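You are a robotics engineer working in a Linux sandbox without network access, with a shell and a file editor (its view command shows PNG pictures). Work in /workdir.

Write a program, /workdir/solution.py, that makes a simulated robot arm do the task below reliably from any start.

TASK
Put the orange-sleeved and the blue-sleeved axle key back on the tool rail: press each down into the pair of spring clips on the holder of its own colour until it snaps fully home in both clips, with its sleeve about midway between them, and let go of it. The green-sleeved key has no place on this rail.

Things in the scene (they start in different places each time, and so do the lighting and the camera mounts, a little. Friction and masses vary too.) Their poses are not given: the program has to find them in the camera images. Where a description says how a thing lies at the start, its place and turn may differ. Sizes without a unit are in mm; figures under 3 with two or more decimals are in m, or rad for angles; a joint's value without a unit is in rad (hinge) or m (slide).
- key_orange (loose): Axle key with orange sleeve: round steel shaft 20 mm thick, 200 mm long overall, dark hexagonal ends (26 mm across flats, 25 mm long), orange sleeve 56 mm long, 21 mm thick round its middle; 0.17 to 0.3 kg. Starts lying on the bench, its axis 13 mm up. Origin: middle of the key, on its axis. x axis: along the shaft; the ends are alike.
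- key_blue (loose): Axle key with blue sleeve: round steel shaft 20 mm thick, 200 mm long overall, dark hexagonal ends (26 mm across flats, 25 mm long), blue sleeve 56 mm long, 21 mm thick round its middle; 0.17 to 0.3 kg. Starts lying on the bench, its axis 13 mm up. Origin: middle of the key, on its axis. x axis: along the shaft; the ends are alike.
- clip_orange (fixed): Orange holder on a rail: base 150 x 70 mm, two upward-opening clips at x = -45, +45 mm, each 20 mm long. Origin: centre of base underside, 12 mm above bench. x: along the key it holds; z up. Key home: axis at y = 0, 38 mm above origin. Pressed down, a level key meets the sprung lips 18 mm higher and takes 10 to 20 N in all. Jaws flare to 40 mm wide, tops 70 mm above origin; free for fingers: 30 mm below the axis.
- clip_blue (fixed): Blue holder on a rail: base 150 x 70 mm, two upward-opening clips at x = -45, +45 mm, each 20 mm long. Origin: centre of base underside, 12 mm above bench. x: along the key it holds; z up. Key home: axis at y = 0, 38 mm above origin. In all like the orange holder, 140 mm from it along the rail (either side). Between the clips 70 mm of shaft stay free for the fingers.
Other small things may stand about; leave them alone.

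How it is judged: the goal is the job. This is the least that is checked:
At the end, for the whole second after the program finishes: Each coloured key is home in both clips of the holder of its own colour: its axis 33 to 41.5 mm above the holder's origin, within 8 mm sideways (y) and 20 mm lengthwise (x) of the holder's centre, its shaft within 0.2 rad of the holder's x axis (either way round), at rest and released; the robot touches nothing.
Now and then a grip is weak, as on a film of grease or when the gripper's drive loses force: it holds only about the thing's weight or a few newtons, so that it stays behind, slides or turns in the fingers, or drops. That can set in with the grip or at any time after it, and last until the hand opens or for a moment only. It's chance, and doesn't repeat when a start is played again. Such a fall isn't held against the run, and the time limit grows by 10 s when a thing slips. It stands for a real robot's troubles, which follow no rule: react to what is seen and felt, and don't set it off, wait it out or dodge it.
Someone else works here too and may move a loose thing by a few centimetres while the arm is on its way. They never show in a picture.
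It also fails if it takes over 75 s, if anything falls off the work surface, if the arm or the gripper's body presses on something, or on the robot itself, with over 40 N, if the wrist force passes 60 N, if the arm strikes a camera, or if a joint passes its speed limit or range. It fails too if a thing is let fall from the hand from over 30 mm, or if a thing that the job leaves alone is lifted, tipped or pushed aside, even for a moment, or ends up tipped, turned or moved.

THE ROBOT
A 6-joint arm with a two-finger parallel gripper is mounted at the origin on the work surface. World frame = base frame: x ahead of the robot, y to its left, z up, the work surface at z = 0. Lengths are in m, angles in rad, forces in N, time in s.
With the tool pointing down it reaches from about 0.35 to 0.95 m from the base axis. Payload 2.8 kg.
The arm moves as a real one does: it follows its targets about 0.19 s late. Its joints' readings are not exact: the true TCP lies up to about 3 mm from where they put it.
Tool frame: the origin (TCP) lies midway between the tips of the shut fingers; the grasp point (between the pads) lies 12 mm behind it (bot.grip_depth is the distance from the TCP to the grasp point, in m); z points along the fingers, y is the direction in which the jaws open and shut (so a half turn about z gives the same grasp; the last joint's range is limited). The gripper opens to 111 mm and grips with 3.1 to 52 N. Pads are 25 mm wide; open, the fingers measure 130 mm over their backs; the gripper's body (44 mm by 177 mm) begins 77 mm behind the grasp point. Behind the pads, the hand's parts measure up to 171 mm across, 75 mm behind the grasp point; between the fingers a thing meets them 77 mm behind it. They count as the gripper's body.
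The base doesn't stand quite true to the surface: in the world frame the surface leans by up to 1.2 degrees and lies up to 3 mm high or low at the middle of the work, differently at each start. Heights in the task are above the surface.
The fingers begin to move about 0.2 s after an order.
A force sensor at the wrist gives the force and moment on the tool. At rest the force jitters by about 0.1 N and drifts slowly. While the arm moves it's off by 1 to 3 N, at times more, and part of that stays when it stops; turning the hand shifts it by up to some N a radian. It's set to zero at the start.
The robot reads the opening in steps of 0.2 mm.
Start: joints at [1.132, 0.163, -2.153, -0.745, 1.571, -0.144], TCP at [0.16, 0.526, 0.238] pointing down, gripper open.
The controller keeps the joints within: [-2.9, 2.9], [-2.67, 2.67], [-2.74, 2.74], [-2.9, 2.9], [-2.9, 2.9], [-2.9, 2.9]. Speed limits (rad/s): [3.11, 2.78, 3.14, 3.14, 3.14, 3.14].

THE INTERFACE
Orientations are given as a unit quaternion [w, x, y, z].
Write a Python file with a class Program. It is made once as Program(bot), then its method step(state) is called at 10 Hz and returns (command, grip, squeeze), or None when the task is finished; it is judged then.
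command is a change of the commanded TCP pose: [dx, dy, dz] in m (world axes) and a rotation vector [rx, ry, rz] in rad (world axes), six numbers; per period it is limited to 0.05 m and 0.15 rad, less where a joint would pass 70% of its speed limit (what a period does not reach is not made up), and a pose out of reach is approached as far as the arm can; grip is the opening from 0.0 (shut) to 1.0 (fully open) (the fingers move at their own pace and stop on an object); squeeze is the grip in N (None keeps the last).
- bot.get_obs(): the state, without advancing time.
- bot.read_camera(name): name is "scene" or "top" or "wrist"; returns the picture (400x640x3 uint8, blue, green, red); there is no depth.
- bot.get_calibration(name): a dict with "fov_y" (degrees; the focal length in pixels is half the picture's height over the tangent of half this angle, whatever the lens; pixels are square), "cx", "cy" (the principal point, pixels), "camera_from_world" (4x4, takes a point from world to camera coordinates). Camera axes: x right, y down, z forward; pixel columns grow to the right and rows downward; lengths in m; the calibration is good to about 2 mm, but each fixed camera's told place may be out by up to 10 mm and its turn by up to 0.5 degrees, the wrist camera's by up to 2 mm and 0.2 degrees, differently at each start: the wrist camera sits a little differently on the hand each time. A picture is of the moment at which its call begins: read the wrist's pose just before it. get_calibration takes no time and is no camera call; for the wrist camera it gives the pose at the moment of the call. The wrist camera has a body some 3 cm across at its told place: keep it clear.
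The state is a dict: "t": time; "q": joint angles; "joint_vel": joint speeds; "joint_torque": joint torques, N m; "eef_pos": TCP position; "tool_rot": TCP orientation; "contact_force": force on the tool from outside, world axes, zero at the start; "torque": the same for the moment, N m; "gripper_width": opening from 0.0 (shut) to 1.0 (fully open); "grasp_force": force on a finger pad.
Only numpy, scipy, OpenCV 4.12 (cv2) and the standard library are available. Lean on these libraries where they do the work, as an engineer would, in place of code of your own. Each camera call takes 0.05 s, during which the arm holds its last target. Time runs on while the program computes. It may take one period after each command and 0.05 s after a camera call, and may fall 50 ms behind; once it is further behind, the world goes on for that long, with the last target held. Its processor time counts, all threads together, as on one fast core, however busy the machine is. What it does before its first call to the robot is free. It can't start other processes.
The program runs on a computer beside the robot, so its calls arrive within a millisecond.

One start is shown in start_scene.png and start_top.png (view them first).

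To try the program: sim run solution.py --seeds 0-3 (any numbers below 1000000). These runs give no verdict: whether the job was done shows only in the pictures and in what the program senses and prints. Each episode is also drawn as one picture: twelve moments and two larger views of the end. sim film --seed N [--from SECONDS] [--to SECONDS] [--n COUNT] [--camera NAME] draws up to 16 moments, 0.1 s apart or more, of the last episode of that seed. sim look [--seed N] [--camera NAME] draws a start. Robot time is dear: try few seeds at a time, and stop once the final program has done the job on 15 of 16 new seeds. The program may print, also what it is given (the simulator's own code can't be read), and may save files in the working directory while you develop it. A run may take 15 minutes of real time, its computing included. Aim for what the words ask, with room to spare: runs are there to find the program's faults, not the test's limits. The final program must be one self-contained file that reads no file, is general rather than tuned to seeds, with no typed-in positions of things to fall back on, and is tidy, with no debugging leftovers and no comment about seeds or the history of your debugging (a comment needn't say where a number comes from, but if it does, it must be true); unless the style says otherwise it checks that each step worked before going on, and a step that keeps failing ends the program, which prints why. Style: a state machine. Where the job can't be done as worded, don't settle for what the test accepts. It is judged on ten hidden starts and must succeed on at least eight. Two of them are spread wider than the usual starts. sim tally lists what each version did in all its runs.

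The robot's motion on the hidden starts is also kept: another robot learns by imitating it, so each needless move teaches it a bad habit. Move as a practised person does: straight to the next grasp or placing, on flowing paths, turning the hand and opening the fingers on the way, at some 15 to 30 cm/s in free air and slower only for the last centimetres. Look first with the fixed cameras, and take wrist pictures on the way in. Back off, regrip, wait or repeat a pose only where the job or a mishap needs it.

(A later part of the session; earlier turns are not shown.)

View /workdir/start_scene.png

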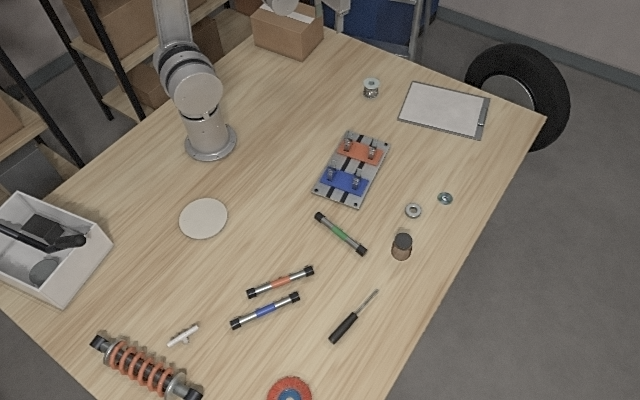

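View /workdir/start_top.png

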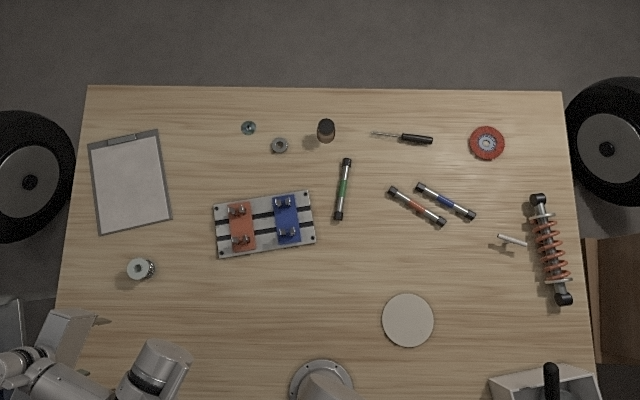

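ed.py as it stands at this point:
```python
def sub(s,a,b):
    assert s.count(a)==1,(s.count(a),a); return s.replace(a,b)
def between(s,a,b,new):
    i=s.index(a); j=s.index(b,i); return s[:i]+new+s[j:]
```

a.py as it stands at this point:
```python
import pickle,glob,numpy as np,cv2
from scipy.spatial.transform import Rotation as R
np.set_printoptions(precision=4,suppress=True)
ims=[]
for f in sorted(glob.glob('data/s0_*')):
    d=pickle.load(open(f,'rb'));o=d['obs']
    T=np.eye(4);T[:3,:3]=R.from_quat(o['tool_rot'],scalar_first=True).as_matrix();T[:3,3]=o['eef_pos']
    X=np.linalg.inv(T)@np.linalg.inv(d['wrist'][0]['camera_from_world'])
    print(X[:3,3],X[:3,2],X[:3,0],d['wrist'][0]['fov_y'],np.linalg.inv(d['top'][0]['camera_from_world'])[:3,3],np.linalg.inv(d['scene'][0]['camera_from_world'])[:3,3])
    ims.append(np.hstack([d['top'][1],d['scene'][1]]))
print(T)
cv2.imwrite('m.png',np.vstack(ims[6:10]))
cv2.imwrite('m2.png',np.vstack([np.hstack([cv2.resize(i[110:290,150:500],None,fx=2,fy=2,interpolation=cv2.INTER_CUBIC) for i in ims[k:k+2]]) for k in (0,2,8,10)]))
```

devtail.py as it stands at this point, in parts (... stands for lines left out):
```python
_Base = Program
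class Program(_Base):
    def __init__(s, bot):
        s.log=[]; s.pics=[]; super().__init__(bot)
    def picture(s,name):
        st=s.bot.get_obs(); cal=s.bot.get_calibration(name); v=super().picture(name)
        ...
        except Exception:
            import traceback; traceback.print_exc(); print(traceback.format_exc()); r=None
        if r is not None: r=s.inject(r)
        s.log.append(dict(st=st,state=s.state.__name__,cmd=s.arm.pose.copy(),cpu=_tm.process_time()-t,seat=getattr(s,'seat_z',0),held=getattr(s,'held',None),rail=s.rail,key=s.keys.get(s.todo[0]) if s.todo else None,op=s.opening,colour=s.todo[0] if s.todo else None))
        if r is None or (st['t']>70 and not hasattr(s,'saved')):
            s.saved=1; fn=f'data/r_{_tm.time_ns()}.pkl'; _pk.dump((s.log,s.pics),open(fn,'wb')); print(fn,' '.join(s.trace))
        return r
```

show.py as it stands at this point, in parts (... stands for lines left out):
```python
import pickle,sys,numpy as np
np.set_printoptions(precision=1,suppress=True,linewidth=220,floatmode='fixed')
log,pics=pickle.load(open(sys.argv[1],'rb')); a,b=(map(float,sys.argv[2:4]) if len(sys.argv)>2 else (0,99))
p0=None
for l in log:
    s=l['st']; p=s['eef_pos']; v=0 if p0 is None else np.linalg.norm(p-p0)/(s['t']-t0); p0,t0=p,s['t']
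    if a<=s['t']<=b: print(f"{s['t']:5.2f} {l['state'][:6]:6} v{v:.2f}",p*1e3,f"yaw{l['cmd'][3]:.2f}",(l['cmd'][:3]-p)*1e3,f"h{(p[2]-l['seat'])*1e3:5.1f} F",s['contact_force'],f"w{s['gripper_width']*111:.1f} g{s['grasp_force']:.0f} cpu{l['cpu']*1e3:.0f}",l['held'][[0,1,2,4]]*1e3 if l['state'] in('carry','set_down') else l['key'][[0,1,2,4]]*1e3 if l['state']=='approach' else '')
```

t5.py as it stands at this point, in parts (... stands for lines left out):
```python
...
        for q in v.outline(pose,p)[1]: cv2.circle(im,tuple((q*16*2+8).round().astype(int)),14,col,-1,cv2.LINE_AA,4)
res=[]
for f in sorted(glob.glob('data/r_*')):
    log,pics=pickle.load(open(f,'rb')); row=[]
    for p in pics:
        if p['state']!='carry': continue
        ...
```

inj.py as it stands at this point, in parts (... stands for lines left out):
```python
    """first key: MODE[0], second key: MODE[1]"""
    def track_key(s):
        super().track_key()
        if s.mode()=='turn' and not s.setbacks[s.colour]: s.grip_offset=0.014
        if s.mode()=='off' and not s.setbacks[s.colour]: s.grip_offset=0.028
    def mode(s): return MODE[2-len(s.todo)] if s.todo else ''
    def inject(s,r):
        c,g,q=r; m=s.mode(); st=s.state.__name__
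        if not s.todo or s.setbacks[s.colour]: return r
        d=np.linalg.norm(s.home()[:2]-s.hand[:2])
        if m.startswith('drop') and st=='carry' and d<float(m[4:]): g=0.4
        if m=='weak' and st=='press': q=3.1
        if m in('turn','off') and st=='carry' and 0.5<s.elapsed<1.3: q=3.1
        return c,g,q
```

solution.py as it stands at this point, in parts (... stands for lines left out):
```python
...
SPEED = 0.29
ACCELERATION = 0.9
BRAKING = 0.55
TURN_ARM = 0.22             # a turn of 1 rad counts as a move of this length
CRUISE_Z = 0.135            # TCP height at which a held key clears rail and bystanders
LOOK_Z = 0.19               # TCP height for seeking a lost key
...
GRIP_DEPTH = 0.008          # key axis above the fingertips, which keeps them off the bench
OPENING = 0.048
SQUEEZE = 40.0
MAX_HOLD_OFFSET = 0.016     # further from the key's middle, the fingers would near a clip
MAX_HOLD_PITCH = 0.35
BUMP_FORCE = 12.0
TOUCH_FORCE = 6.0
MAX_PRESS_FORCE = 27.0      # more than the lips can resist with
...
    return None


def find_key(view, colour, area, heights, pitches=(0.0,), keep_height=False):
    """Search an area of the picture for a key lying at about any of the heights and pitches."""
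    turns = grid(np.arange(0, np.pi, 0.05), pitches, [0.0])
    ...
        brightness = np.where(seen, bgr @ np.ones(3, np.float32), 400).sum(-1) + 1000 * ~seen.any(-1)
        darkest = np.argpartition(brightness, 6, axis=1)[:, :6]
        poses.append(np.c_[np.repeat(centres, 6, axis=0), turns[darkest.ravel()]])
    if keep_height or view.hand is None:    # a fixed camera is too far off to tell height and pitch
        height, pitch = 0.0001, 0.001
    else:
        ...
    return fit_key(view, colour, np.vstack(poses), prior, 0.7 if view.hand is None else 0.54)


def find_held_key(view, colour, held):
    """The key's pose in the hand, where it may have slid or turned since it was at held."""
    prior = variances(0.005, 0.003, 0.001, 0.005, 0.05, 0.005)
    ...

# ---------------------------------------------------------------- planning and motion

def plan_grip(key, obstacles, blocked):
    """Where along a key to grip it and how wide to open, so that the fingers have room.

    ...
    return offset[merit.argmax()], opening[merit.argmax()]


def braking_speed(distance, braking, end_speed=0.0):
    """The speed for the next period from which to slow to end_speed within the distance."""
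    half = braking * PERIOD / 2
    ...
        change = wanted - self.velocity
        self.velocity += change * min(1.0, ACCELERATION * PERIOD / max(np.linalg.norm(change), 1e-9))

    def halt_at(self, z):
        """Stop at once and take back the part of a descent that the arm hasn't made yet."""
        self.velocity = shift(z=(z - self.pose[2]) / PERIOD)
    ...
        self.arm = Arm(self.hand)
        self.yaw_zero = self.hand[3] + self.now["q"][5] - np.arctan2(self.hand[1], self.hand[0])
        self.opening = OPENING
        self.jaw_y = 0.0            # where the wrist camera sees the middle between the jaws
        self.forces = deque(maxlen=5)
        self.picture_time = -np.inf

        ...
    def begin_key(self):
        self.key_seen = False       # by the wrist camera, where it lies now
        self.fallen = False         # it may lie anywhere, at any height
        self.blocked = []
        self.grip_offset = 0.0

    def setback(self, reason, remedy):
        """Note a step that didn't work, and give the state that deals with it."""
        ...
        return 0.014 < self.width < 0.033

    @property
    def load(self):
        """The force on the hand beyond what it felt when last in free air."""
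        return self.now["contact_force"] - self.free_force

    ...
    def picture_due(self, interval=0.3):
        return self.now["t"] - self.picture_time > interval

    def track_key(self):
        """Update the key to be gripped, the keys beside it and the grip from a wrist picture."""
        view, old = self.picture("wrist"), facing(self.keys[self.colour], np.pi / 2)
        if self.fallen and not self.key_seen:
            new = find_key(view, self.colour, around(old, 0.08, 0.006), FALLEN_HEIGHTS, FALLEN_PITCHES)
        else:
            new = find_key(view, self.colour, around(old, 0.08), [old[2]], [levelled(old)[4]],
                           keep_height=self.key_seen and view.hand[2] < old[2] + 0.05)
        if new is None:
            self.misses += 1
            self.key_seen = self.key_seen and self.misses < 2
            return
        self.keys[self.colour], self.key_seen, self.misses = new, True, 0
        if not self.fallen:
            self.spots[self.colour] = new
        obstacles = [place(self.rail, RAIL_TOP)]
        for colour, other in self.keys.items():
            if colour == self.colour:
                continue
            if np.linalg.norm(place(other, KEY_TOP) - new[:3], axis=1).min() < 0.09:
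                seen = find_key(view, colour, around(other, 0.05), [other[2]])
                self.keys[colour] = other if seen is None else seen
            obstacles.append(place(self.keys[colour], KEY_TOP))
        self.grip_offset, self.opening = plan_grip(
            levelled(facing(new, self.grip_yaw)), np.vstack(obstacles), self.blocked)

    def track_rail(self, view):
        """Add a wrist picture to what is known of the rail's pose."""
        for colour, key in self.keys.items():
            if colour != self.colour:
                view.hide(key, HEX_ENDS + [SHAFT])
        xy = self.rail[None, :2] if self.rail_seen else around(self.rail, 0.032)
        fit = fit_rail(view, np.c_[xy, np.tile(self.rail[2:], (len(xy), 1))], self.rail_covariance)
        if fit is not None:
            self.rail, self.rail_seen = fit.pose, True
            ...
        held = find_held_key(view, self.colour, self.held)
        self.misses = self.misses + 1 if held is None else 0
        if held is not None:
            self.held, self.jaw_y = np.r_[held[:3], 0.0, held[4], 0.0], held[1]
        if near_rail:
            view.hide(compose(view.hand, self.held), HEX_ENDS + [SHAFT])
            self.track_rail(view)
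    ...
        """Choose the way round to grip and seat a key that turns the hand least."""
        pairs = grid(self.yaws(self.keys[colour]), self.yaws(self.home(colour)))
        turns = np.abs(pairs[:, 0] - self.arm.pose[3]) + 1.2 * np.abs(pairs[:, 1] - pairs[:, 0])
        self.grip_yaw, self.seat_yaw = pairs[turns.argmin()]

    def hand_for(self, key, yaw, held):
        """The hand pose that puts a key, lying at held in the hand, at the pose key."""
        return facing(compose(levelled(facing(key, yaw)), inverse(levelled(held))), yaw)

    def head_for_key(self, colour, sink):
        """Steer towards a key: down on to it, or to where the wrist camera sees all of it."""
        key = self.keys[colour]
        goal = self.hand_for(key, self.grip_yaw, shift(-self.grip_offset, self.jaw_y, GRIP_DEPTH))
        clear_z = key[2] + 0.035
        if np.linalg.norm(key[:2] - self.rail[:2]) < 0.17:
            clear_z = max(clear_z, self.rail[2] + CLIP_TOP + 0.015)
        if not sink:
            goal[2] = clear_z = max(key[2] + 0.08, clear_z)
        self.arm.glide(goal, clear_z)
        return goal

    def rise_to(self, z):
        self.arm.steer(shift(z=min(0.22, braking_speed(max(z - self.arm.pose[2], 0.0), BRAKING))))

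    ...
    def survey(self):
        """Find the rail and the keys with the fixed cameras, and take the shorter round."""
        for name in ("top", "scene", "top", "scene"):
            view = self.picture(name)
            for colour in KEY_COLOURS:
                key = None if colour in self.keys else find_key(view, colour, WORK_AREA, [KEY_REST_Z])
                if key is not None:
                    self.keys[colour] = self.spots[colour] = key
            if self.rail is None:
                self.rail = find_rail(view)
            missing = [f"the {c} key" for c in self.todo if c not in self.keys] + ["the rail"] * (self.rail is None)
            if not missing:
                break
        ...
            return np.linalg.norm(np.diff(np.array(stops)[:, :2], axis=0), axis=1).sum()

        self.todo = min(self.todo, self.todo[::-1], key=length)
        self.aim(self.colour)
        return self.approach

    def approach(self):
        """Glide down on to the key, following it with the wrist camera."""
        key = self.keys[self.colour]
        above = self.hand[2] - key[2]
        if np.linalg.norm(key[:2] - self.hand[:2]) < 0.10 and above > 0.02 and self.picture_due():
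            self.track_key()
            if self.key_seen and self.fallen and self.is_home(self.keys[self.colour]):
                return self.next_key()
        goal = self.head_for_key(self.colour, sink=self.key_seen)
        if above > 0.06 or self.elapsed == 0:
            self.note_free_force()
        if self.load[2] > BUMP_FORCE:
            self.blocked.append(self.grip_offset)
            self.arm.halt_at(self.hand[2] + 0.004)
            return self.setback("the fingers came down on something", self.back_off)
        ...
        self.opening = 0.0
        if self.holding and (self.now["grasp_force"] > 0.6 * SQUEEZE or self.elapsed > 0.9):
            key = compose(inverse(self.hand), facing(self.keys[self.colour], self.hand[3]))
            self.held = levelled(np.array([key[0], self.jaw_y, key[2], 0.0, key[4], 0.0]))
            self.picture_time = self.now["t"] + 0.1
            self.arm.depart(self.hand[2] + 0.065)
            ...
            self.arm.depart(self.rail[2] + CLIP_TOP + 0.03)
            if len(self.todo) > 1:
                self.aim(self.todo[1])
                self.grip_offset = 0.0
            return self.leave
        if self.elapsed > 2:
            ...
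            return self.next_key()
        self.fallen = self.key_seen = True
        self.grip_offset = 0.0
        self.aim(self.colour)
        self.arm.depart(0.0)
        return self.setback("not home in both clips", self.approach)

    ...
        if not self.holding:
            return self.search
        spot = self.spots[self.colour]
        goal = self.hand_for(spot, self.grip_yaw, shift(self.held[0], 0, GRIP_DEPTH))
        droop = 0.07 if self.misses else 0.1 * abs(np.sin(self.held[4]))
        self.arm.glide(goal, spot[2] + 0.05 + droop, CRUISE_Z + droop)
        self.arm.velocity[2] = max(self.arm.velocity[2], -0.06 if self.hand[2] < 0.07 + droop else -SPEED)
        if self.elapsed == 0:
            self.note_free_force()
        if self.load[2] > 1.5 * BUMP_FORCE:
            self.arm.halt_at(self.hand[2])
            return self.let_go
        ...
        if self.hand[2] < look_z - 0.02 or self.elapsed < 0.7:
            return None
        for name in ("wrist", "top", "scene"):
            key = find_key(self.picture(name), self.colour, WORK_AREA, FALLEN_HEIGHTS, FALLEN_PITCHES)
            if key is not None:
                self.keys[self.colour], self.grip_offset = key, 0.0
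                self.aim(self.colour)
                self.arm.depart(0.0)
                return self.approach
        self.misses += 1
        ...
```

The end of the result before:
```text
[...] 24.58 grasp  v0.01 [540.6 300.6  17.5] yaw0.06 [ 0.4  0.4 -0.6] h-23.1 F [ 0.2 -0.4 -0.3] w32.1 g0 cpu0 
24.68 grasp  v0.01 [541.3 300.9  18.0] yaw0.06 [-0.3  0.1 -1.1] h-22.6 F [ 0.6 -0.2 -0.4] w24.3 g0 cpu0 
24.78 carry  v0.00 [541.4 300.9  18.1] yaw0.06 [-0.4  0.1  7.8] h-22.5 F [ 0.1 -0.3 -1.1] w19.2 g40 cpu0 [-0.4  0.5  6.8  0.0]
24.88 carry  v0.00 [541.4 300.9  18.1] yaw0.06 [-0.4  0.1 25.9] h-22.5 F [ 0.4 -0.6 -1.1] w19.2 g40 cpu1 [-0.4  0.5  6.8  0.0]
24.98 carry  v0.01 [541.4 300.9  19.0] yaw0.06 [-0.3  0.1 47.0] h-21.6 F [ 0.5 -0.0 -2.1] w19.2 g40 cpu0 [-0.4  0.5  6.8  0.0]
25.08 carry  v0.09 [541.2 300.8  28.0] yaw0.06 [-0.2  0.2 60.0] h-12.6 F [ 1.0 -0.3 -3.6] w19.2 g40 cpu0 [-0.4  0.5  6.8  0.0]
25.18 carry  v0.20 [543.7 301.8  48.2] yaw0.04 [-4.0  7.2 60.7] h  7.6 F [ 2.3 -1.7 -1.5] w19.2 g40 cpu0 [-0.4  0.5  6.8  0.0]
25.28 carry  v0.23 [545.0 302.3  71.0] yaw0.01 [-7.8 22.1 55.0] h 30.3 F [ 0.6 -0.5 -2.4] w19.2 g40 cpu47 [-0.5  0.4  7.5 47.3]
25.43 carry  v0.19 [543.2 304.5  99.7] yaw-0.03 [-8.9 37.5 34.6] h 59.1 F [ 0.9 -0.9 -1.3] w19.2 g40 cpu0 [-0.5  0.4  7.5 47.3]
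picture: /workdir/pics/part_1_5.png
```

View /workdir/pics/part_0_7.png

View /workdir/pics/part_1_5.png

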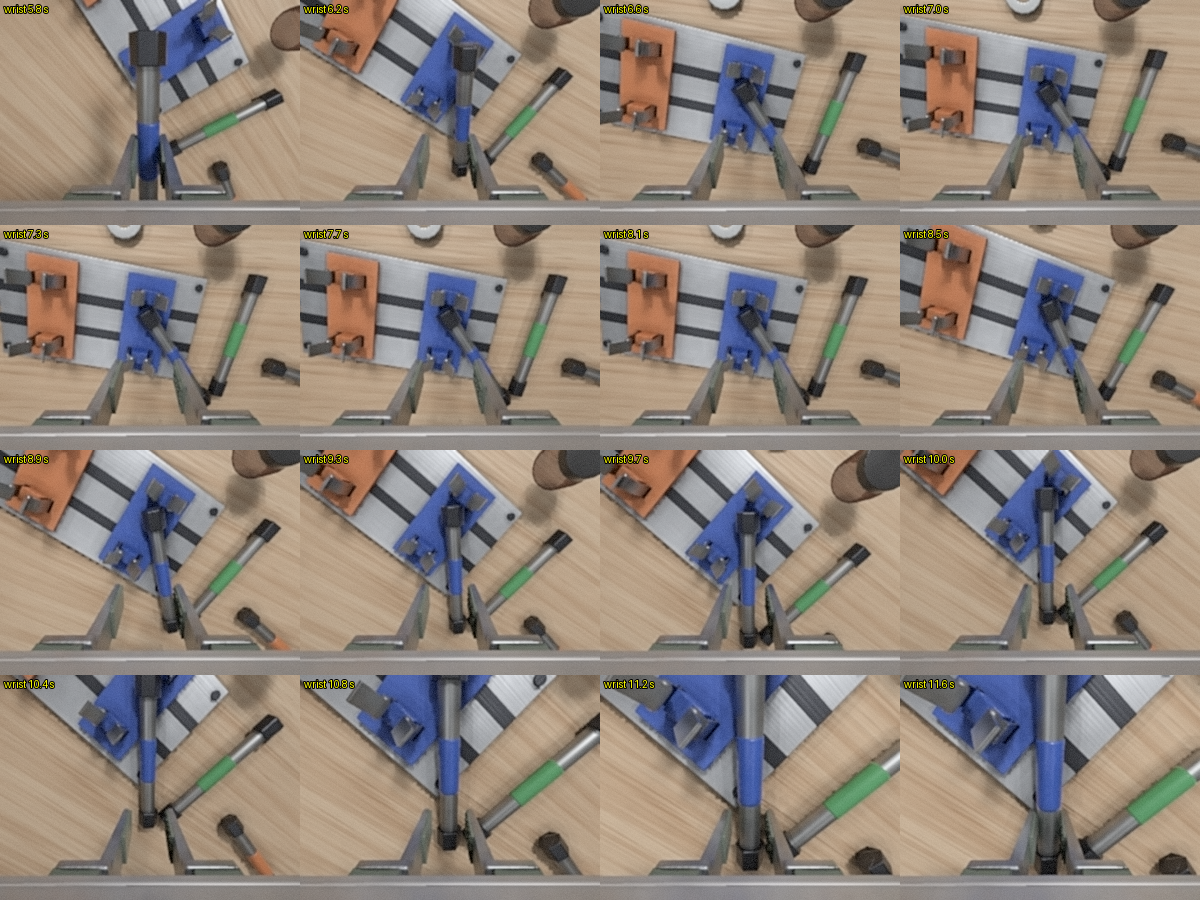

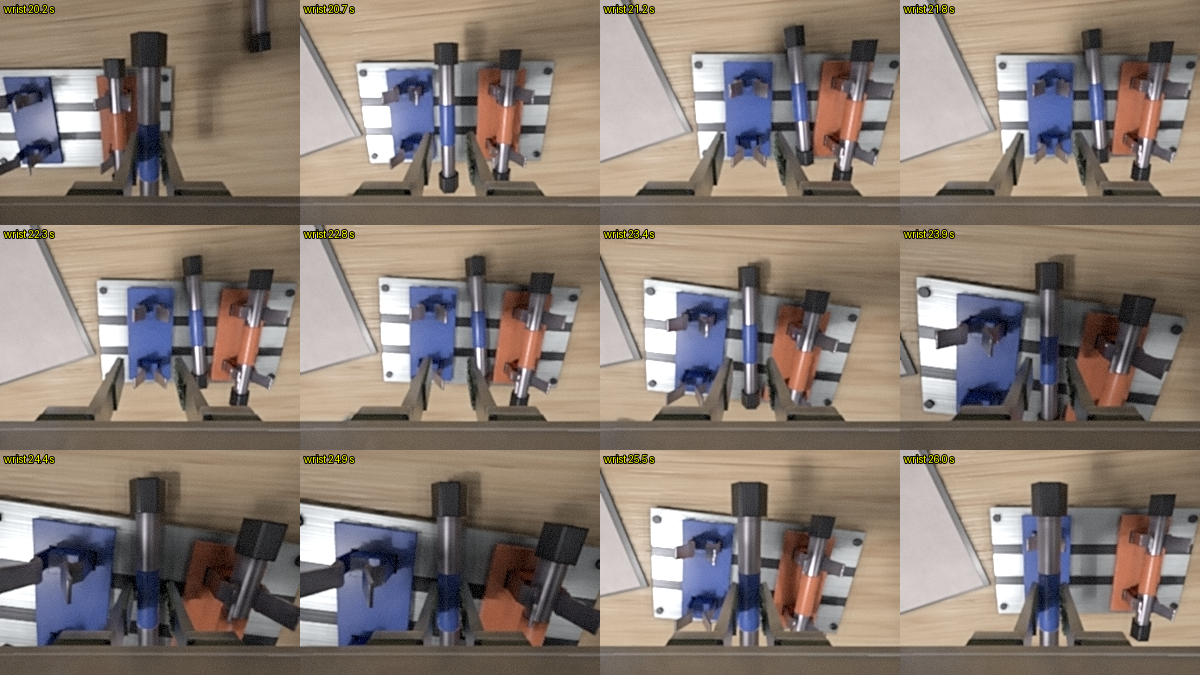

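```bash
cd /workdir; python3 - <<'E'
from ed import *
s=open('solution.py').read()
s=between(s,"def plan_grip(","def braking_speed",'''# Where along a key to grip it, how far to reach past its axis, and how wide to open.
Grip = namedtuple("Grip", "offset depth opening")
USUAL_GRIP = Grip(0.0, GRIP_DEPTH, OPENING)


def plan_grip(key, obstacles, blocked):
    """The Grip nearest the usual one that leaves the fingers room.

    obstacles are points on other things; blocked are offsets at which the fingers met something.
    """
    points = place(inverse(key), obstacles)
    points = np.vstack([points[(np.abs(points[:, :2]) < [0.08, 0.05]).all(1)], [1.0, 1.0, 0.0]])
    offset, opening = grid(np.arange(-12, 13) * 0.004, np.arange(0.032, OPENING + 1e-6, 0.004)).T
    gap = np.maximum(np.abs(points[:, 0] - offset[:, None]) - PAD_WIDTH / 2,
                     np.abs(points[:, 1]) - opening[:, None] / 2 - FINGER_THICKNESS)
    tall = points[:, 2] > -0.007
    room = np.minimum(opening / 2 - SLEEVE_RADIUS + 0.002, gap[:, tall].min(1))
    merit = np.minimum(room, 0.006) + 0.1 * room - 0.12 * np.abs(offset)
    for tried in blocked:
        merit -= 0.01 * (np.abs(offset - tried) < 0.010)
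    best = merit.argmax()
    below = -points[~tall & (gap[best] < 0.004), 2]
    return Grip(offset[best], np.min(below - 0.004, initial=GRIP_DEPTH), opening[best])


''')
s=between(s,"    def track_key(self):","    def track_rail(",'''    def track_key(self):
        """Update the key to be gripped from a wrist picture."""
        view, old = self.picture("wrist"), self.keys[self.colour]
        new = follow_key(view, self.colour, old) if self.key_seen else None
        if new is None and self.fallen:
            new = find_key(view, self.colour, around(old, 0.08, 0.006), FALLEN_HEIGHTS, FALLEN_PITCHES)
        elif new is None:
            new = find_key(view, self.colour, around(old, 0.09), [old[2]])
        if new is None:
            self.misses += 1
            self.key_seen = self.key_seen and self.misses < 2
        else:
            self.misses = 0
            self.sighted(view, new)

    def sighted(self, view, key):
        """Take the key's pose from a wrist picture, and plan the grip among its neighbours."""
        self.keys[self.colour], self.key_seen = key, True
        if not self.fallen:
            self.spots[self.colour] = key
        obstacles = [place(self.rail, RAIL_TOP)]
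        for colour, other in self.keys.items():
            if colour == self.colour:
                continue
            loose = colour in self.todo or colour not in HOLDER_Y
            if loose and np.linalg.norm(place(other, KEY_TOP) - key[:3], axis=1).min() < 0.10:
                seen = find_key(view, colour, around(other, 0.05), [other[2]])
                self.keys[colour] = other if seen is None else seen
            obstacles.append(place(self.keys[colour], KEY_TOP))
        self.grip = plan_grip(facing(key, self.grip_yaw), np.vstack(obstacles), self.blocked)
        self.opening = self.grip.opening

''')
s=sub(s,", keep_height=False):","):")
s=sub(s,"if keep_height or view.hand is None:    # a fixed","if view.hand is None:   # a fixed")
s=sub(s,"def find_held_key(",'''def follow_key(view, colour, key):
    """The refined pose of a key that still lies where it was seen last."""
    whole = view.hand[2] > key[2] + 0.055   # any lower, the hand hides the end that fixes the height
    height, pitch = (0.003, 0.01) if whole else (0.0001, 0.001)
    return fit_key(view, colour, key[None], variances(0.003, 0.003, height, 0.02, pitch, 0.001), 0.54)


def find_held_key(''')
s=s.replace("self.grip_offset = 0.0\n        self.aim(self.colour)\n        self.arm.depart(0.0)\n        return self.setback","self.aim(self.colour)\n        self.arm.depart(0.0)\n        return self.setback")
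s=sub(s,"        self.blocked = []\n        self.grip_offset = 0.0\n","        self.blocked = []\n")
s=sub(s,"                self.grip_offset = 0.0\n","")
s=sub(s,"        self.grip_yaw, self.seat_yaw = pairs[turns.argmin()]\n","        self.grip_yaw, self.seat_yaw = pairs[turns.argmin()]\n        self.grip = USUAL_GRIP\n")
s=sub(s,"self.blocked.append(self.grip_offset)","self.blocked.append(self.grip.offset)")
s=sub(s,'''        key = self.keys[colour]
        goal = self.hand_for(key, self.grip_yaw, shift(-self.grip_offset, self.jaw_y, GRIP_DEPTH))
''','''        key = compose(facing(self.keys[colour], self.grip_yaw), shift(x=self.grip.offset))
        goal = self.hand_for(key, self.grip_yaw, shift(0, self.jaw_y, self.grip.depth))
''')
s=sub(s,'''        self.arm.glide(goal, clear_z)
        return goal''','''        self.arm.glide(goal, clear_z)
        if sink and self.fallen:
            self.arm.feel_down_to(goal[2])
        return goal''')
s=sub(s,"    def halt_at(self, z):",'''    def feel_down_to(self, z):
        """Slow the last of a descent enough to stop gently on an unforeseen touch."""
        limit = braking_speed(max(self.pose[2] - z - 0.012, 0.0), 0.25, FEELING_SPEED)
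        self.velocity[2] = max(self.velocity[2], -limit)

    def halt_at(self, z):''')
s=sub(s,"TURN_ARM = 0.22 ","FEELING_SPEED = 0.018\nTURN_ARM = 0.22 ")
s=sub(s,"BUMP_FORCE = 12.0","BUMP_FORCE = 9.0")
s=sub(s,"self.load[2] > 1.5 * BUMP_FORCE","self.load[2] > 2 * BUMP_FORCE")
s=sub(s,"        self.arm.velocity[2] = max(self.arm.velocity[2], -0.06 if self.hand[2] < 0.07 + droop else -SPEED)\n","        self.arm.feel_down_to(goal[2] + droop / 2)\n")
s=sub(s,"shift(self.held[0], 0, GRIP_DEPTH))","shift(*self.held[:3]))")
s=sub(s,"MAX_HOLD_OFFSET = 0.016","MAX_HOLD_OFFSET = 0.018")
s=sub(s,"        self.jaw_y = 0.0            # where the wrist camera sees the middle between the jaws\n","        self.jaw_sightings = []     # where the wrist camera has seen a held key, across the jaws\n")
s=sub(s,"    @property\n    def load(self):","    @property\n    def jaw_y(self):\n        \"\"\"Where the middle between the jaws appears to the wrist camera.\"\"\"\n        return np.median(self.jaw_sightings or [0.0])\n\n    @property\n    def load(self):")
s=sub(s,"            self.held, self.jaw_y = np.r_[held[:3], 0.0, held[4], 0.0], held[1]\n","            self.jaw_sightings.append(held[1])\n            self.held = np.array([held[0], self.jaw_y, held[2], 0.0, held[4], 0.0])\n")
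s=sub(s,'''            key = find_key(self.picture(name), self.colour, WORK_AREA, FALLEN_HEIGHTS, FALLEN_PITCHES)
            if key is not None:
                self.keys[self.colour], self.grip_offset = key, 0.0
                self.aim(self.colour)
''','''            view = self.picture(name)
            key = find_key(view, self.colour, WORK_AREA, FALLEN_HEIGHTS, FALLEN_PITCHES)
            if key is not None:
                self.keys[self.colour] = key
                self.aim(self.colour)
                if name == "wrist":
                    self.sighted(view, key)
''')
s=sub(s,'''            self.track_key()
            if self.key_seen and self.fallen and self.is_home(self.keys[self.colour]):
                return self.next_key()
''','''            self.track_key()
        if self.key_seen and self.fallen and self.is_home(self.keys[self.colour]):
            return self.next_key()
''')
s=sub(s,"self.held = levelled(np.array([key[0], self.jaw_y, key[2], 0.0, key[4], 0.0]))","self.held = np.array([key[0], self.jaw_y, key[2], 0.0, key[4], 0.0])")
open('solution.py','w').write(s)
d=open('devtail.py').read()
d=sub(d,"s.log=[]; s.pics=[]; super","s.log=[]; s.pics=[]; s.fn=f'data/r_{_tm.time_ns()}.pkl'; print(s.fn); s.fh=open(s.fn,'wb'); super")
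d=between(d,"        if r is None or (st","        return r\n","""        _pk.dump((s.log,s.pics),s.fh); s.fh.flush(); s.log=[]; s.pics=[]
        if r is None: print(' '.join(s.trace))
""")
d=sub(d,"op=s.opening,","op=s.opening,grip=getattr(s,'grip',None),")
open('devtail.py','w').write(d)
open('ld.py','w').write('''import pickle
class U(pickle.Unpickler):
    def find_class(s,m,n):
        if n=='Grip':
            import solution; return solution.Grip
        return super().find_class(m,n)
def load(f):
    a,b=[],[]
    with open(f,'rb') as h:
        while True:
            try: x,y=U(h).load()
            except EOFError: return a,b
            a+=x;b+=y
''')
d=open('devtail.py').read().replace("grip=getattr(s,'grip',None)","grip=tuple(getattr(s,'grip',()))"); open('devtail.py','w').write(d)
for f in ('show.py','t4.py','t5.py'):
    t=open(f).read().replace("pickle.load(open(sys.argv[1],'rb'))","load(sys.argv[1])").replace("log,pics=pickle.load(open(f,'rb'))","log,pics=load(f)")
    t=t.replace("if l['state']=='approach' else '')","if l['state']=='approach' else '',np.array(l.get('grip',()))*1e3 if l['state']=='approach' else '')")
    open(f,'w').write("from ld import load\n"+t)
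t=open('inj.py').read().replace("s.grip_offset=0.014","s.grip=s.grip._replace(offset=0.014)").replace("s.grip_offset=0.028","s.grip=s.grip._replace(offset=0.028)")
t=t.replace("if not s.todo or s.setbacks[s.colour]: return r","""if not s.todo: return r
        s.fired=getattr(s,'fired',set())
        if s.colour in s.fired: return r
        if getattr(s,'active',None)==s.colour and st not in('carry','press'): s.fired.add(s.colour); return r""").replace("        return c,g,q","        if (g,q)!=r[1:]: s.active=s.colour\n        return c,g,q")
open('inj.py','w').write(t)
E
cat > mk.sh <<'E'
(cat solution.py devtail.py; echo "MODE=$1"; cat inj.py) > i.py; sim run i.py --seeds $2
E
bash mk.sh "('drop0.11','weak')" 7-7; python3 show.py $(ls data/r_* | tail -1) 6 16; python3 show.py data/r_1799218241947549501.pkl 11.5 14.6
```

```text
seed 7: ran (38.89 s, 1.49 s of it while the program computed)
  peaks (forces smoothed over 0.04 s; joint_speed as a share of its limit): {'wrist_N': 24.44, 'joint_speed': 0.43}
  printed:
    data/r_1799218717808542303.pkl
       hold miss t=6.0
    6.3 s, blue key: slipped out of the fingers
       miss t=8.1 z=0.136 d=0.071
       miss t=8.4 z=0.136 d=0.065
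       miss t=8.8 z=0.139 d=0.042
    11.5 s, blue key: sits badly in the fingers
       seat h=-0.3 peak=18 held=[-0.1  1.1  8.  10.5] F=[-9.  0. 16.]
       home error [ 1.   0.1 -1.5  1.1 -2.6] snapped True
    24.4 s, blue key: home
       seat h=1.7 peak=9 held=[0.3 1.1 8.6 5.5] F=[0. 0. 8.]
       home error [ 0.5  0.5 13.8 -1.3 12.6] snapped False
    33.2 s, orange key: not home in both clips
       seat h=-2.0 peak=16 held=[0.  1.1 7.4 6.8] F=[-7. -1.  7.]
       home error [ 1.   0.8 -4.7 -0.5 21. ] snapped True
    37.2 s, orange key: home
    survey@0.0 approach@0.0 grasp@3.7 carry@4.2 search@6.3 approach@7.0 grasp@11.1 carry@11.5 set_down@11.5 let_go@15.0 search@15.5 approach@16.4 grasp@18.5 carry@19.0 press@22.1 release@23.4 leave@23.8 approach@24.4 grasp@27.1 carry@27.6 press@31.0 release@32.2 leave@32.6 approach@33.2 grasp@34.6 carry@35.1 press@35.1 release@36.2 leave@36.6 finish@37.2 done@37.6
seed 7 drawn, picture: /workdir/pics/film_23_7.png
1 run
 6.02 carry  v0.12 [531.2  29.6 138.3] yaw0.34 [27.5 20.6 -9.1] h138.3 F [-0.2 -0.7 -1.3] w19.5 g24 cpu78 [ 0.1  0.9  8.3 11.8] 
 6.17 carry  v0.11 [545.7  37.1 136.6] yaw0.22 [ 23.5  18.2 -10.6] h136.6 F [0.3 0.4 0.3] w32.9 g0 cpu2 [ 0.1  0.9  8.3 11.8] 
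 6.27 search v0.09 [553.9  41.3 134.7] yaw0.13 [22.7 17.7 -8.7] h134.7 F [-0.9  0.6  1.6] w42.4 g0 cpu0  
 6.37 search v0.11 [563.7  46.0 132.5] yaw0.08 [17.4 15.2 -3.3] h132.5 F [0.4 0.3 0.1] w44.2 g0 cpu0  
 6.47 search v0.10 [572.0  50.4 129.8] yaw0.07 [10.2 11.4  4.3] h129.8 F [0.4 0.9 0.2] w44.4 g0 cpu0  
 6.57 search v0.07 [578.0  53.7 129.6] yaw0.07 [4.2 8.1 5.4] h129.6 F [-0.3  0.3  0.0] w47.5 g0 cpu0  
 6.67 search v0.04 [581.4  55.6 131.3] yaw0.07 [0.7 6.2 3.7] h131.3 F [0.0 0.0 0.9] w48.0 g0 cpu0  
 6.77 search v0.02 [581.9  57.1 131.3] yaw0.07 [0.3 4.7 3.7] h131.3 F [-0.0 -0.7 -0.2] w48.0 g0 cpu0  
 6.87 search v0.02 [582.0  59.0 132.7] yaw0.07 [0.2 2.8 2.3] h132.7 F [-0.4 -0.3  0.1] w48.0 g0 cpu0  
 6.97 approa v0.02 [582.4  60.6 134.5] yaw0.10 [-3.0 -2.3  0.2] h134.5 F [-0.5 -0.4  0.7] w48.0 g0 cpu1578 [ 536.9    7.3   43.0 -220.0] [ 0.0  8.0 48.0]
 8.05 approa v0.00 [582.4  62.3 135.6] yaw0.17 [ -8.5 -10.9  -1.7] h135.6 F [-0.1 -0.2  0.4] w48.0 g0 cpu218 [ 536.9    7.3   43.0 -220.0] [ 0.0  8.0 48.0]
 8.30 approa v0.01 [580.8  62.0 136.2] yaw0.27 [-15.3 -21.2  -3.7] h136.2 F [ 0.3 -0.1 -0.5] w48.0 g0 cpu1 [ 536.9    7.3   43.0 -220.0] [ 0.0  8.0 48.0]
 8.40 approa v0.05 [578.1  58.0 136.1] yaw0.37 [-21.3 -28.1  -5.1] h136.1 F [-0.2  0.7 -0.8] w48.0 g0 cpu217 [ 536.9    7.3   43.0 -220.0] [ 0.0  8.0 48.0]
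 8.65 approa v0.07 [568.0  44.1 136.6] yaw0.45 [-18.2 -22.9  -7.2] h136.6 F [1.2 0.8 0.0] w48.0 g0 cpu0 [ 536.9    7.3   43.0 -220.0] [ 0.0  8.0 48.0]
 8.75 approa v0.06 [564.8  39.0 138.5] yaw0.51 [-20.4 -24.5 -11.7] h138.5 F [ 0.5 -0.4  0.5] w48.0 g0 cpu229 [ 536.9    7.3   43.0 -220.0] [ 0.0  8.0 48.0]
 8.97 approa v0.08 [553.1  24.5 134.6] yaw0.55 [-12.3 -14.5 -10.4] h134.6 F [0.7 0.7 0.2] w48.0 g0 cpu0 [ 536.9    7.3   43.0 -220.0] [ 0.0  8.0 48.0]
 9.07 approa v0.04 [550.6  20.9 134.5] yaw0.59 [-17.4 -17.6 -14.3] h134.5 F [0.3 1.0 0.5] w48.0 g0 cpu326 [534.0   7.5  19.7 -98.7] [-44.0   8.0  32.0]
 9.34 approa v0.05 [543.0  12.0 128.6] yaw0.62 [-20.6 -16.5 -14.5] h128.6 F [ 0.8 -0.3 -0.1] w48.0 g0 cpu0 [534.0   7.5  19.7 -98.7] [-44.0   8.0  32.0]
 9.44 approa v0.06 [539.1   8.5 125.7] yaw0.63 [-27.0 -19.7 -20.4] h125.7 F [-0.6 -0.9 -0.4] w48.0 g0 cpu74 [534.0   7.7  19.3 -95.0] [-44.0   8.0  32.0]
 9.59 approa v0.11 [528.0   0.3 116.3] yaw0.64 [-23.2 -16.2 -22.9] h116.3 F [-0.8  1.3 -0.7] w35.4 g0 cpu3 [534.0   7.7  19.3 -95.0] [-44.0   8.0  32.0]
 9.69 approa v0.11 [520.3  -5.5 110.7] yaw0.64 [-19.8 -13.2 -30.3] h110.7 F [0.2 0.5 0.1] w32.5 g0 cpu2 [534.0   7.7  19.3 -95.0] [-44.0   8.0  32.0]
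 9.79 approa v0.12 [513.1 -11.7 104.2] yaw0.65 [-15.9  -9.8 -40.2] h104.2 F [ 0.1  0.7 -0.3] w32.1 g0 cpu151 [534.8   7.9  20.7 -95.0] [-48.0   8.0  32.0]
 9.94 approa v0.11 [505.1 -18.4  90.5] yaw0.65 [ -7.9  -3.1 -40.4] h 90.5 F [ 0.9 -1.6  1.5] w32.1 g0 cpu1 [534.8   7.9  20.7 -95.0] [-48.0   8.0  32.0]
10.04 approa v0.14 [501.1 -20.1  76.9] yaw0.65 [ -3.9  -1.4 -38.1] h 76.9 F [-0.4  0.5 -0.4] w32.1 g0 cpu0 [534.8   7.9  20.7 -95.0] [-48.0   8.0  32.0]
10.14 approa v0.14 [499.9 -20.9  62.9] yaw0.65 [ -0.0   1.7 -33.0] h 62.9 F [ 0.1  0.0 -0.4] w32.1 g0 cpu142 [534.3   7.8  20.6 -95.0] [-44.0   8.0  32.0]
10.29 approa v0.14 [496.5 -20.7  42.7] yaw0.65 [  3.3   1.5 -19.1] h 42.7 F [-0.6  1.0 -0.2] w32.1 g0 cpu0 [534.3   7.8  20.6 -95.0] [-44.0   8.0  32.0]
10.39 approa v0.09 [495.1 -20.6  34.3] yaw0.65 [  4.8   1.4 -13.8] h 34.3 F [-1.0 -1.0  0.8] w32.1 g0 cpu2 [534.3   7.8  20.6 -95.0] [-44.0   8.0  32.0]
10.49 approa v0.06 [495.4 -20.6  27.8] yaw0.65 [ 4.5  1.4 -9.2] h 27.8 F [ 0.1 -0.4  0.1] w32.1 g0 cpu0 [534.3   7.8  20.6 -95.0] [-44.0   8.0  32.0]
10.59 approa v0.05 [497.1 -20.0  23.0] yaw0.65 [ 2.8  0.8 -6.2] h 23.0 F [0.3 0.1 0.7] w32.1 g0 cpu0 [534.3   7.8  20.6 -95.0] [-44.0   8.0  32.0]
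10.69 approa v0.03 [498.3 -19.4  20.3] yaw0.65 [ 1.6  0.2 -5.2] h 20.3 F [-0.7  0.3  0.4] w32.1 g0 cpu0 [534.3   7.8  20.6 -95.0] [-44.0   8.0  32.0]
10.79 approa v0.02 [499.2 -19.1  18.9] yaw0.65 [ 0.6 -0.1 -5.6] h 18.9 F [-0.2 -0.3  0.4] w32.1 g0 cpu0 [534.3   7.8  20.6 -95.0] [-44.0   8.0  32.0]
10.89 approa v0.02 [499.9 -19.0  17.6] yaw0.65 [-0.1 -0.2 -6.1] h 17.6 F [-0.4  0.1  0.2] w32.1 g0 cpu2 [534.3   7.8  20.6 -95.0] [-44.0   8.0  32.0]
10.99 approa v0.02 [500.1 -18.9  15.7] yaw0.65 [-0.2 -0.3 -6.1] h 15.7 F [0.8 0.4 0.1] w32.1 g0 cpu0 [534.3   7.8  20.6 -95.0] [-44.0   8.0  32.0]
11.09 grasp  v0.02 [500.0 -18.9  13.7] yaw0.65 [-0.2 -0.4 -5.2] h 13.7 F [ 0.3 -0.1 -0.6] w32.1 g0 cpu2  
11.19 grasp  v0.02 [500.0 -18.8  11.7] yaw0.65 [-0.1 -0.4 -3.3] h 11.7 F [-0.3  0.4  0.2] w32.1 g0 cpu0  
11.29 grasp  v0.02 [499.9 -18.8  10.1] yaw0.65 [-0.0 -0.4 -1.6] h 10.1 F [-0.2 -0.6 -0.1] w32.1 g0 cpu0  
11.39 grasp  v0.01 [499.8 -18.8   9.1] yaw0.65 [ 0.1 -0.4 -0.7] h  9.1 F [ 0.4 -0.0 -0.1] w24.3 g0 cpu0  
11.49 set_do v0.00 [499.9 -18.8   9.0] yaw0.65 [-0.0 -0.4  8.4] h  9.0 F [ 0.1 -0.4 -0.4] w19.2 g40 cpu0 [ 43.6   0.9  11.6 -93.9] 
11.59 set_do v0.00 [499.9 -18.8   9.0] yaw0.65 [-0.0 -0.4 26.4] h  9.0 F [ 0.1 -0.7 -0.8] w19.2 g40 cpu0 [ 43.6   0.9  11.6 -93.9] 
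11.69 set_do v0.02 [500.1 -18.9  10.7] yaw0.65 [-0.2 -0.3 46.7] h 10.7 F [-0.0 -0.1 -1.8] w19.2 g40 cpu1 [ 43.6   0.9  11.6 -93.9] 
11.79 set_do v0.10 [501.4 -19.1  20.6] yaw0.65 [-1.5 -0.1 58.9] h 20.6 F [-0.5 -0.9 -4.9] w19.2 g40 cpu0 [ 43.6   0.9  11.6 -93.9] 
11.89 set_do v0.19 [503.2 -19.5  39.4] yaw0.65 [-3.3  0.3 62.0] h 39.4 F [-1.4  2.3 -2.6] w19.2 g40 cpu0 [ 43.6   0.9  11.6 -93.9] 
11.99 set_do v0.23 [504.6 -19.8  62.0] yaw0.65 [-4.7  0.6 58.8] h 62.0 F [ 0.9  0.6 -2.1] w19.2 g40 cpu0 [ 43.6   0.9  11.6 -93.9] 
12.09 set_do v0.22 [504.4 -19.7  84.3] yaw0.68 [-6.3 -0.7 50.9] h 84.3 F [ 0.0  0.6 -1.4] w19.2 g40 cpu0 [ 43.6   0.9  11.6 -93.9] 
12.19 set_do v0.20 [501.7 -19.2 104.2] yaw0.75 [-7.4 -3.9 42.4] h104.2 F [ 0.2  0.8 -1.2] w19.2 g40 cpu0 [ 43.6   0.9  11.6 -93.9] 
12.29 set_do v0.18 [500.3 -18.9 121.9] yaw0.84 [-11.1  -7.8  29.6] h121.9 F [ 0.6 -0.1 -2.4] w19.2 g40 cpu0 [ 43.6   0.9  11.6 -93.9] 
12.39 set_do v0.14 [498.1 -18.5 136.2] yaw0.96 [-15.3 -12.7  12.7] h136.2 F [-0.5  0.7 -1.6] w19.2 g40 cpu0 [ 43.6   0.9  11.6 -93.9] 
12.49 set_do v0.12 [496.5 -20.1 147.5] yaw1.09 [-20.5 -15.8  -2.2] h147.5 F [-1.5  0.9 -1.3] w19.2 g40 cpu0 [ 43.6   0.9  11.6 -93.9] 
12.59 set_do v0.07 [494.3 -24.2 153.3] yaw1.21 [-25.0 -16.3 -11.6] h153.3 F [ 1.0 -0.4 -2.6] w19.2 g40 cpu0 [ 43.6   0.9  11.6 -93.9] 
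12.69 set_do v0.10 [485.5 -28.1 149.2] yaw1.34 [-22.9 -17.1 -13.1] h149.2 F [-1.3  1.0 -2.2] w19.2 g40 cpu0 [ 43.6   0.9  11.6 -93.9] 
12.79 set_do v0.09 [478.4 -32.8 146.0] yaw1.46 [-22.5 -17.0 -16.2] h146.0 F [-0.8 -0.0 -1.7] w19.2 g40 cpu0 [ 43.6   0.9  11.6 -93.9] 
12.89 set_do v0.08 [472.7 -37.8 144.1] yaw1.58 [-23.4 -16.6 -21.5] h144.1 F [-1.7  0.5 -0.6] w19.2 g40 cpu0 [ 43.6   0.9  11.6 -93.9] 
12.99 set_do v0.09 [466.7 -42.7 139.8] yaw1.68 [-22.7 -15.4 -24.6] h139.8 F [ 0.2  0.8 -1.7] w19.2 g40 cpu1 [ 43.6   0.9  11.6 -93.9] 
13.09 set_do v0.10 [460.2 -47.4 133.1] yaw1.76 [-20.2 -13.5 -28.0] h133.1 F [-0.4 -0.3 -0.5] w19.2 g40 cpu1 [ 43.6   0.9  11.6 -93.9] 
13.19 set_do v0.10 [454.3 -51.7 125.7] yaw1.81 [-17.0 -11.1 -31.3] h125.7 F [ 0.0 -0.2 -2.9] w19.2 g40 cpu0 [ 43.6   0.9  11.6 -93.9] 
13.29 set_do v0.10 [449.7 -55.4 117.5] yaw1.83 [-13.9  -8.4 -40.2] h117.5 F [ 1.8 -0.8 -2.4] w19.2 g40 cpu0 [ 43.6   0.9  11.6 -93.9] 
13.39 set_do v0.11 [446.4 -58.2 107.7] yaw1.83 [-10.6  -5.7 -46.7] h107.7 F [-1.8 -1.3 -2.0] w19.2 g40 cpu0 [ 43.6   0.9  11.6 -93.9] 
13.49 set_do v0.13 [444.8 -60.3  95.3] yaw1.83 [ -9.0  -3.6 -48.2] h 95.3 F [ 0.4 -1.0 -1.8] w19.2 g40 cpu0 [ 43.6   0.9  11.6 -93.9] 
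13.59 set_do v0.16 [443.4 -61.1  79.1] yaw1.83 [ -7.7  -2.8 -43.3] h 79.1 F [ 0.4 -0.7 -3.9] w19.2 g40 cpu0 [ 43.6   0.9  11.6 -93.9] 
13.69 set_do v0.17 [442.0 -61.1  62.3] yaw1.83 [ -6.3  -2.8 -35.5] h 62.3 F [-0.4 -1.0 -2.9] w19.2 g40 cpu0 [ 43.6   0.9  11.6 -93.9] 
13.79 set_do v0.15 [440.5 -60.7  47.8] yaw1.83 [ -4.7  -3.2 -27.4] h 47.8 F [ 0.7 -0.2 -1.3] w19.2 g40 cpu0 [ 43.6   0.9  11.6 -93.9] 
13.89 set_do v0.12 [438.5 -60.1  36.2] yaw1.83 [ -2.7  -3.8 -19.2] h 36.2 F [-0.6 -0.1 -3.9] w19.2 g40 cpu0 [ 43.6   0.9  11.6 -93.9] 
13.99 set_do v0.09 [436.5 -59.4  27.2] yaw1.83 [ -0.8  -4.4 -12.0] h 27.2 F [-0.2  0.2 -3.5] w19.2 g40 cpu0 [ 43.6   0.9  11.6 -93.9] 
14.09 set_do v0.06 [435.6 -59.5  21.3] yaw1.83 [ 0.2 -4.3 -7.9] h 21.3 F [-0.3  0.3 -2.0] w19.2 g40 cpu0 [ 43.6   0.9  11.6 -93.9] 
14.19 set_do v0.03 [436.2 -61.0  18.3] yaw1.83 [-0.4 -2.9 -6.7] h 18.3 F [-0.3 -0.4 -1.2] w19.2 g40 cpu0 [ 43.6   0.9  11.6 -93.9] 
14.29 set_do v0.02 [436.5 -62.4  16.5] yaw1.83 [-0.7 -1.5 -6.7] h 16.5 F [-0.4 -0.1 -1.4] w19.2 g40 cpu0 [ 43.6   0.9  11.6 -93.9] 
14.39 set_do v0.02 [436.6 -63.1  14.7] yaw1.83 [-0.8 -0.7 -6.7] h 14.7 F [-0.2  0.3 -1.9] w19.2 g40 cpu0 [ 43.6   0.9  11.6 -93.9] 
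14.49 set_do v0.02 [436.4 -63.5  12.6] yaw1.83 [-0.6 -0.4 -6.4] h 12.6 F [-0.8 -0.3 -2.2] w19.2 g40 cpu0 [ 43.6   0.9  11.6 -93.9] 
14.59 set_do v0.02 [436.2 -63.6  10.4] yaw1.83 [-0.4 -0.3 -6.0] h 10.4 F [ 0.3  0.3 -2.1] w19.2 g40 cpu1 [ 43.6   0.9  11.6 -93.9] 
14.69 set_do v0.02 [436.1 -63.6   8.4] yaw1.83 [-0.3 -0.3 -5.8] h  8.4 F [-0.3  0.0 -1.9] w19.2 g40 cpu1 [ 43.6   0.9  11.6 -93.9] 
14.79 set_do v0.02 [436.0 -63.6   6.5] yaw1.83 [-0.2 -0.3 -5.7] h  6.5 F [-0.4  0.3 -1.8] w19.2 g40 cpu0 [ 43.6   0.9  11.6 -93.9] 
14.89 set_do v0.02 [436.0 -63.6   4.7] yaw1.83 [-0.2 -0.3 -4.3] h  4.7 F [ 0.0 -0.1 -1.4] w19.2 g40 cpu1 [ 43.6   0.9  11.6 -93.9] 
14.99 let_go v0.02 [436.1 -63.6   3.1] yaw1.83 [-0.4 -0.2 -2.8] h  3.1 F [-1.5  0.7  3.3] w19.2 g40 cpu0  
15.09 let_go v0.01 [436.7 -63.9   2.5] yaw1.83 [-1.0  0.0 -2.2] h  2.5 F [-3.4  2.0 16.3] w19.2 g40 cpu0  
15.19 let_go v0.00 [437.1 -64.0   2.5] yaw1.83 [-1.3  0.1 -2.2] h  2.5 F [-4.2  2.8 18.1] w19.2 g40 cpu0  
15.29 let_go v0.01 [436.9 -63.9   2.0] yaw1.83 [-1.1  0.1 -1.7] h  2.0 F [ 0.2 -0.3 -0.1] w27.0 g0 cpu0  
15.39 let_go v0.00 [436.7 -63.9   1.7] yaw1.83 [-0.9 -0.0 -1.3] h  1.7 F [ 0.2 -0.2  0.3] w38.7 g0 cpu0  
15.49 search v0.00 [436.7 -63.8   1.6] yaw1.83 [-0.9 -0.0  7.7] h  1.6 F [-0.0 -0.1  0.2] w46.6 g0 cpu0  
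15.59 search v0.00 [436.7 -63.8   1.6] yaw1.83 [-0.9 -0.0 25.7] h  1.6 F [-0.3 -0.2  0.7] w47.8 g0 cpu0  
15.69 search v0.02 [435.0 -63.3   1.4] yaw1.83 [ 0.8 -0.6 47.9] h  1.4 F [-0.3 -0.1 -1.8] w48.0 g0 cpu0  
15.79 search v0.10 [436.2 -63.7  11.2] yaw1.83 [-0.4 -0.2 60.2] h 11.2 F [ 2.0 -0.9 -1.0] w48.0 g0 cpu0  
15.89 search v0.18 [437.4 -64.1  29.5] yaw1.83 [-1.6  0.2 63.8] h 29.5 F [0.4 0.6 0.1] w48.0 g0 cpu0  
15.99 search v0.23 [439.1 -64.7  52.0] yaw1.83 [-3.3  0.8 60.1] h 52.0 F [-2.7  1.2  0.3] w48.0 g0 cpu0  
11.51 approa v0.26 [ 571.5 -214.2  140.5] yaw0.80 [  0.5 -77.6  -8.9] h 99.3 F [ 0.3  1.2 -0.6] w48.0 g0 cpu0 [ 573.7 -337.1   13.0   -0.0] []
11.61 approa v0.26 [ 573.1 -240.1  140.6] yaw0.85 [ -4.1 -69.1 -17.0] h 99.4 F [ 0.6  0.3 -1.0] w48.0 g0 cpu57 [ 555.5 -311.7    6.0    1.4] []
11.76 approa v0.23 [ 574.5 -274.0  138.2] yaw0.90 [-11.2 -45.3 -26.7] h 97.0 F [ 0.5 -0.5 -0.9] w48.0 g0 cpu0 [ 555.5 -311.7    6.0    1.4] []
11.86 approa v0.16 [ 573.2 -289.6  133.6] yaw0.92 [-15.5 -31.9 -36.0] h 92.3 F [ 1.0  0.1 -1.1] w48.0 g0 cpu0 [ 555.5 -311.7    6.0    1.4] []
11.96 approa v0.16 [ 568.5 -301.9  123.8] yaw0.92 [-14.0 -15.4 -40.1] h 82.6 F [ 0.5  0.7 -1.7] w48.0 g0 cpu43 [ 555.1 -310.9    4.5   12.8] []
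12.11 approa v0.13 [ 565.0 -314.2  109.6] yaw0.90 [ -9.4   2.3 -39.2] h 68.4 F [ 0.3 -0.7  0.6] w48.0 g0 cpu1 [ 555.1 -310.9    4.5   12.8] []
12.21 approa v0.11 [ 562.3 -315.4   99.4] yaw0.90 [ -6.6   4.1 -46.0] h 58.2 F [-0.9 -0.8  1.1] w48.0 g0 cpu1 [ 555.1 -310.9    4.5   12.8] []
12.31 approa v0.12 [ 560.2 -313.9   87.3] yaw0.90 [ -4.4   2.7 -49.5] h 46.1 F [-1.3  0.4  0.7] w48.0 g0 cpu61 [ 555.3 -310.8    4.7   11.6] []
12.46 approa v0.14 [ 558.5 -312.7   66.3] yaw0.90 [ -2.7   1.5 -41.6] h 25.1 F [-0.1 -0.3 -1.4] w48.0 g0 cpu0 [ 555.3 -310.8    4.7   11.6] []
12.56 approa v0.13 [ 558.2 -312.4   53.4] yaw0.90 [ -2.3   1.2 -39.4] h 12.2 F [ 1.5 -0.2  0.3] w48.0 g0 cpu0 [ 555.3 -310.8    4.7   11.6] []
12.66 approa v0.14 [ 557.1 -311.6   39.2] yaw0.90 [ -0.9   1.0 -33.3] h -2.0 F [-0.3 -0.2  0.6] w48.0 g0 cpu69 [ 555.7 -310.2    4.7    0.2] []
12.81 approa v0.13 [ 554.6 -309.7   19.9] yaw0.90 [  1.7  -0.9 -19.6] h-21.4 F [-0.1 -0.0 -0.1] w48.0 g0 cpu0 [ 555.7 -310.2    4.7    0.2] []
12.91 approa v0.08 [ 554.0 -309.3   11.7] yaw0.90 [  2.3  -1.3 -14.6] h-29.5 F [ 0.9  0.5 -0.9] w48.0 g0 cpu0 [ 555.7 -310.2    4.7    0.2] []
13.01 approa v0.06 [ 555.0 -310.1    5.9] yaw0.90 [ 1.3 -0.5 -9.1] h-35.3 F [ 0.2  0.2 -0.2] w48.0 g0 cpu0 [ 555.7 -310.2    4.7    0.2] []
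13.11 grasp  v0.05 [ 555.4 -310.3    0.8] yaw0.90 [ 0.9 -0.3 -4.1] h-40.4 F [-0.3 -0.3 -0.6] w48.0 g0 cpu0  
13.21 grasp  v0.03 [ 555.4 -310.4   -1.9] yaw0.90 [ 0.8 -0.2 -1.3] h-43.2 F [-0.5  0.3 -0.3] w48.0 g0 cpu0  
13.31 grasp  v0.01 [ 555.9 -310.6   -2.2] yaw0.90 [ 0.4 -0.0 -1.0] h-43.5 F [-0.5 -0.3 -0.2] w48.0 g0 cpu0  
13.41 grasp  v0.01 [ 556.6 -310.2   -2.0] yaw0.90 [-0.3 -0.4 -1.3] h-43.2 F [ 0.0 -0.4 -0.4] w40.5 g0 cpu1  
13.51 grasp  v0.00 [ 556.9 -310.1   -1.8] yaw0.90 [-0.6 -0.4 -1.5] h-43.0 F [ 0.1 -0.1 -0.4] w28.7 g0 cpu0  
13.61 carry  v0.00 [ 556.9 -310.1   -1.8] yaw0.90 [-0.6 -0.5  7.6] h-43.0 F [ 0.1 -0.1 -0.8] w19.2 g40 cpu1 [-0.7  0.7  6.6  0.0] 
13.71 carry  v0.00 [ 556.9 -310.1   -1.8] yaw0.90 [-0.6 -0.5 25.5] h-43.0 F [-0.8  0.3  2.9] w19.2 g40 cpu0 [-0.7  0.7  6.6  0.0] 
13.81 carry  v0.01 [ 556.9 -310.1   -1.0] yaw0.90 [-0.6 -0.4 46.8] h-42.2 F [-0.2 -1.1 -2.1] w19.2 g40 cpu0 [-0.7  0.7  6.6  0.0] 
13.91 carry  v0.09 [ 557.2 -310.4    8.1] yaw0.90 [-1.0 -0.2 59.7] h-33.1 F [ 0.7 -0.6 -4.0] w19.2 g40 cpu0 [-0.7  0.7  6.6  0.0] 
14.01 carry  v0.20 [ 558.9 -311.6   28.0] yaw0.90 [-2.6  1.0 61.8] h-13.2 F [-1.5 -0.2 -1.8] w19.2 g40 cpu0 [-0.7  0.7  6.6  0.0] 
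14.11 carry  v0.23 [ 560.0 -312.4   50.8] yaw0.89 [-3.8 10.1 58.8] h  9.6 F [-2.2  0.9 -2.3] w19.2 g40 cpu0 [-0.7  0.7  6.6  0.0] 
14.21 carry  v0.23 [ 560.4 -312.7   73.4] yaw0.86 [-4.3 26.3 52.7] h 32.2 F [-1.4 -1.2 -2.3] w19.2 g40 cpu0 [-0.7  0.7  6.6  0.0] 
14.31 carry  v0.22 [ 560.4 -309.2   94.8] yaw0.82 [-4.5 45.3 42.0] h 53.6 F [ 1.1  0.0 -2.4] w19.2 g40 cpu0 [-0.7  0.7  6.6  0.0] 
14.41 carry  v0.22 [ 560.4 -299.1  113.8] yaw0.78 [-4.8 60.8 25.3] h 72.6 F [ 0.4 -1.0 -1.7] w19.2 g40 cpu32 [ 0.0  0.5 10.1 10.5] 
14.56 carry  v0.21 [ 561.1 -275.6  134.9] yaw0.73 [-5.7 64.2  0.8] h 93.7 F [ 0.1 -1.4 -1.7] w19.2 g40 cpu0 [ 0.0  0.5 10.1 10.5]
```

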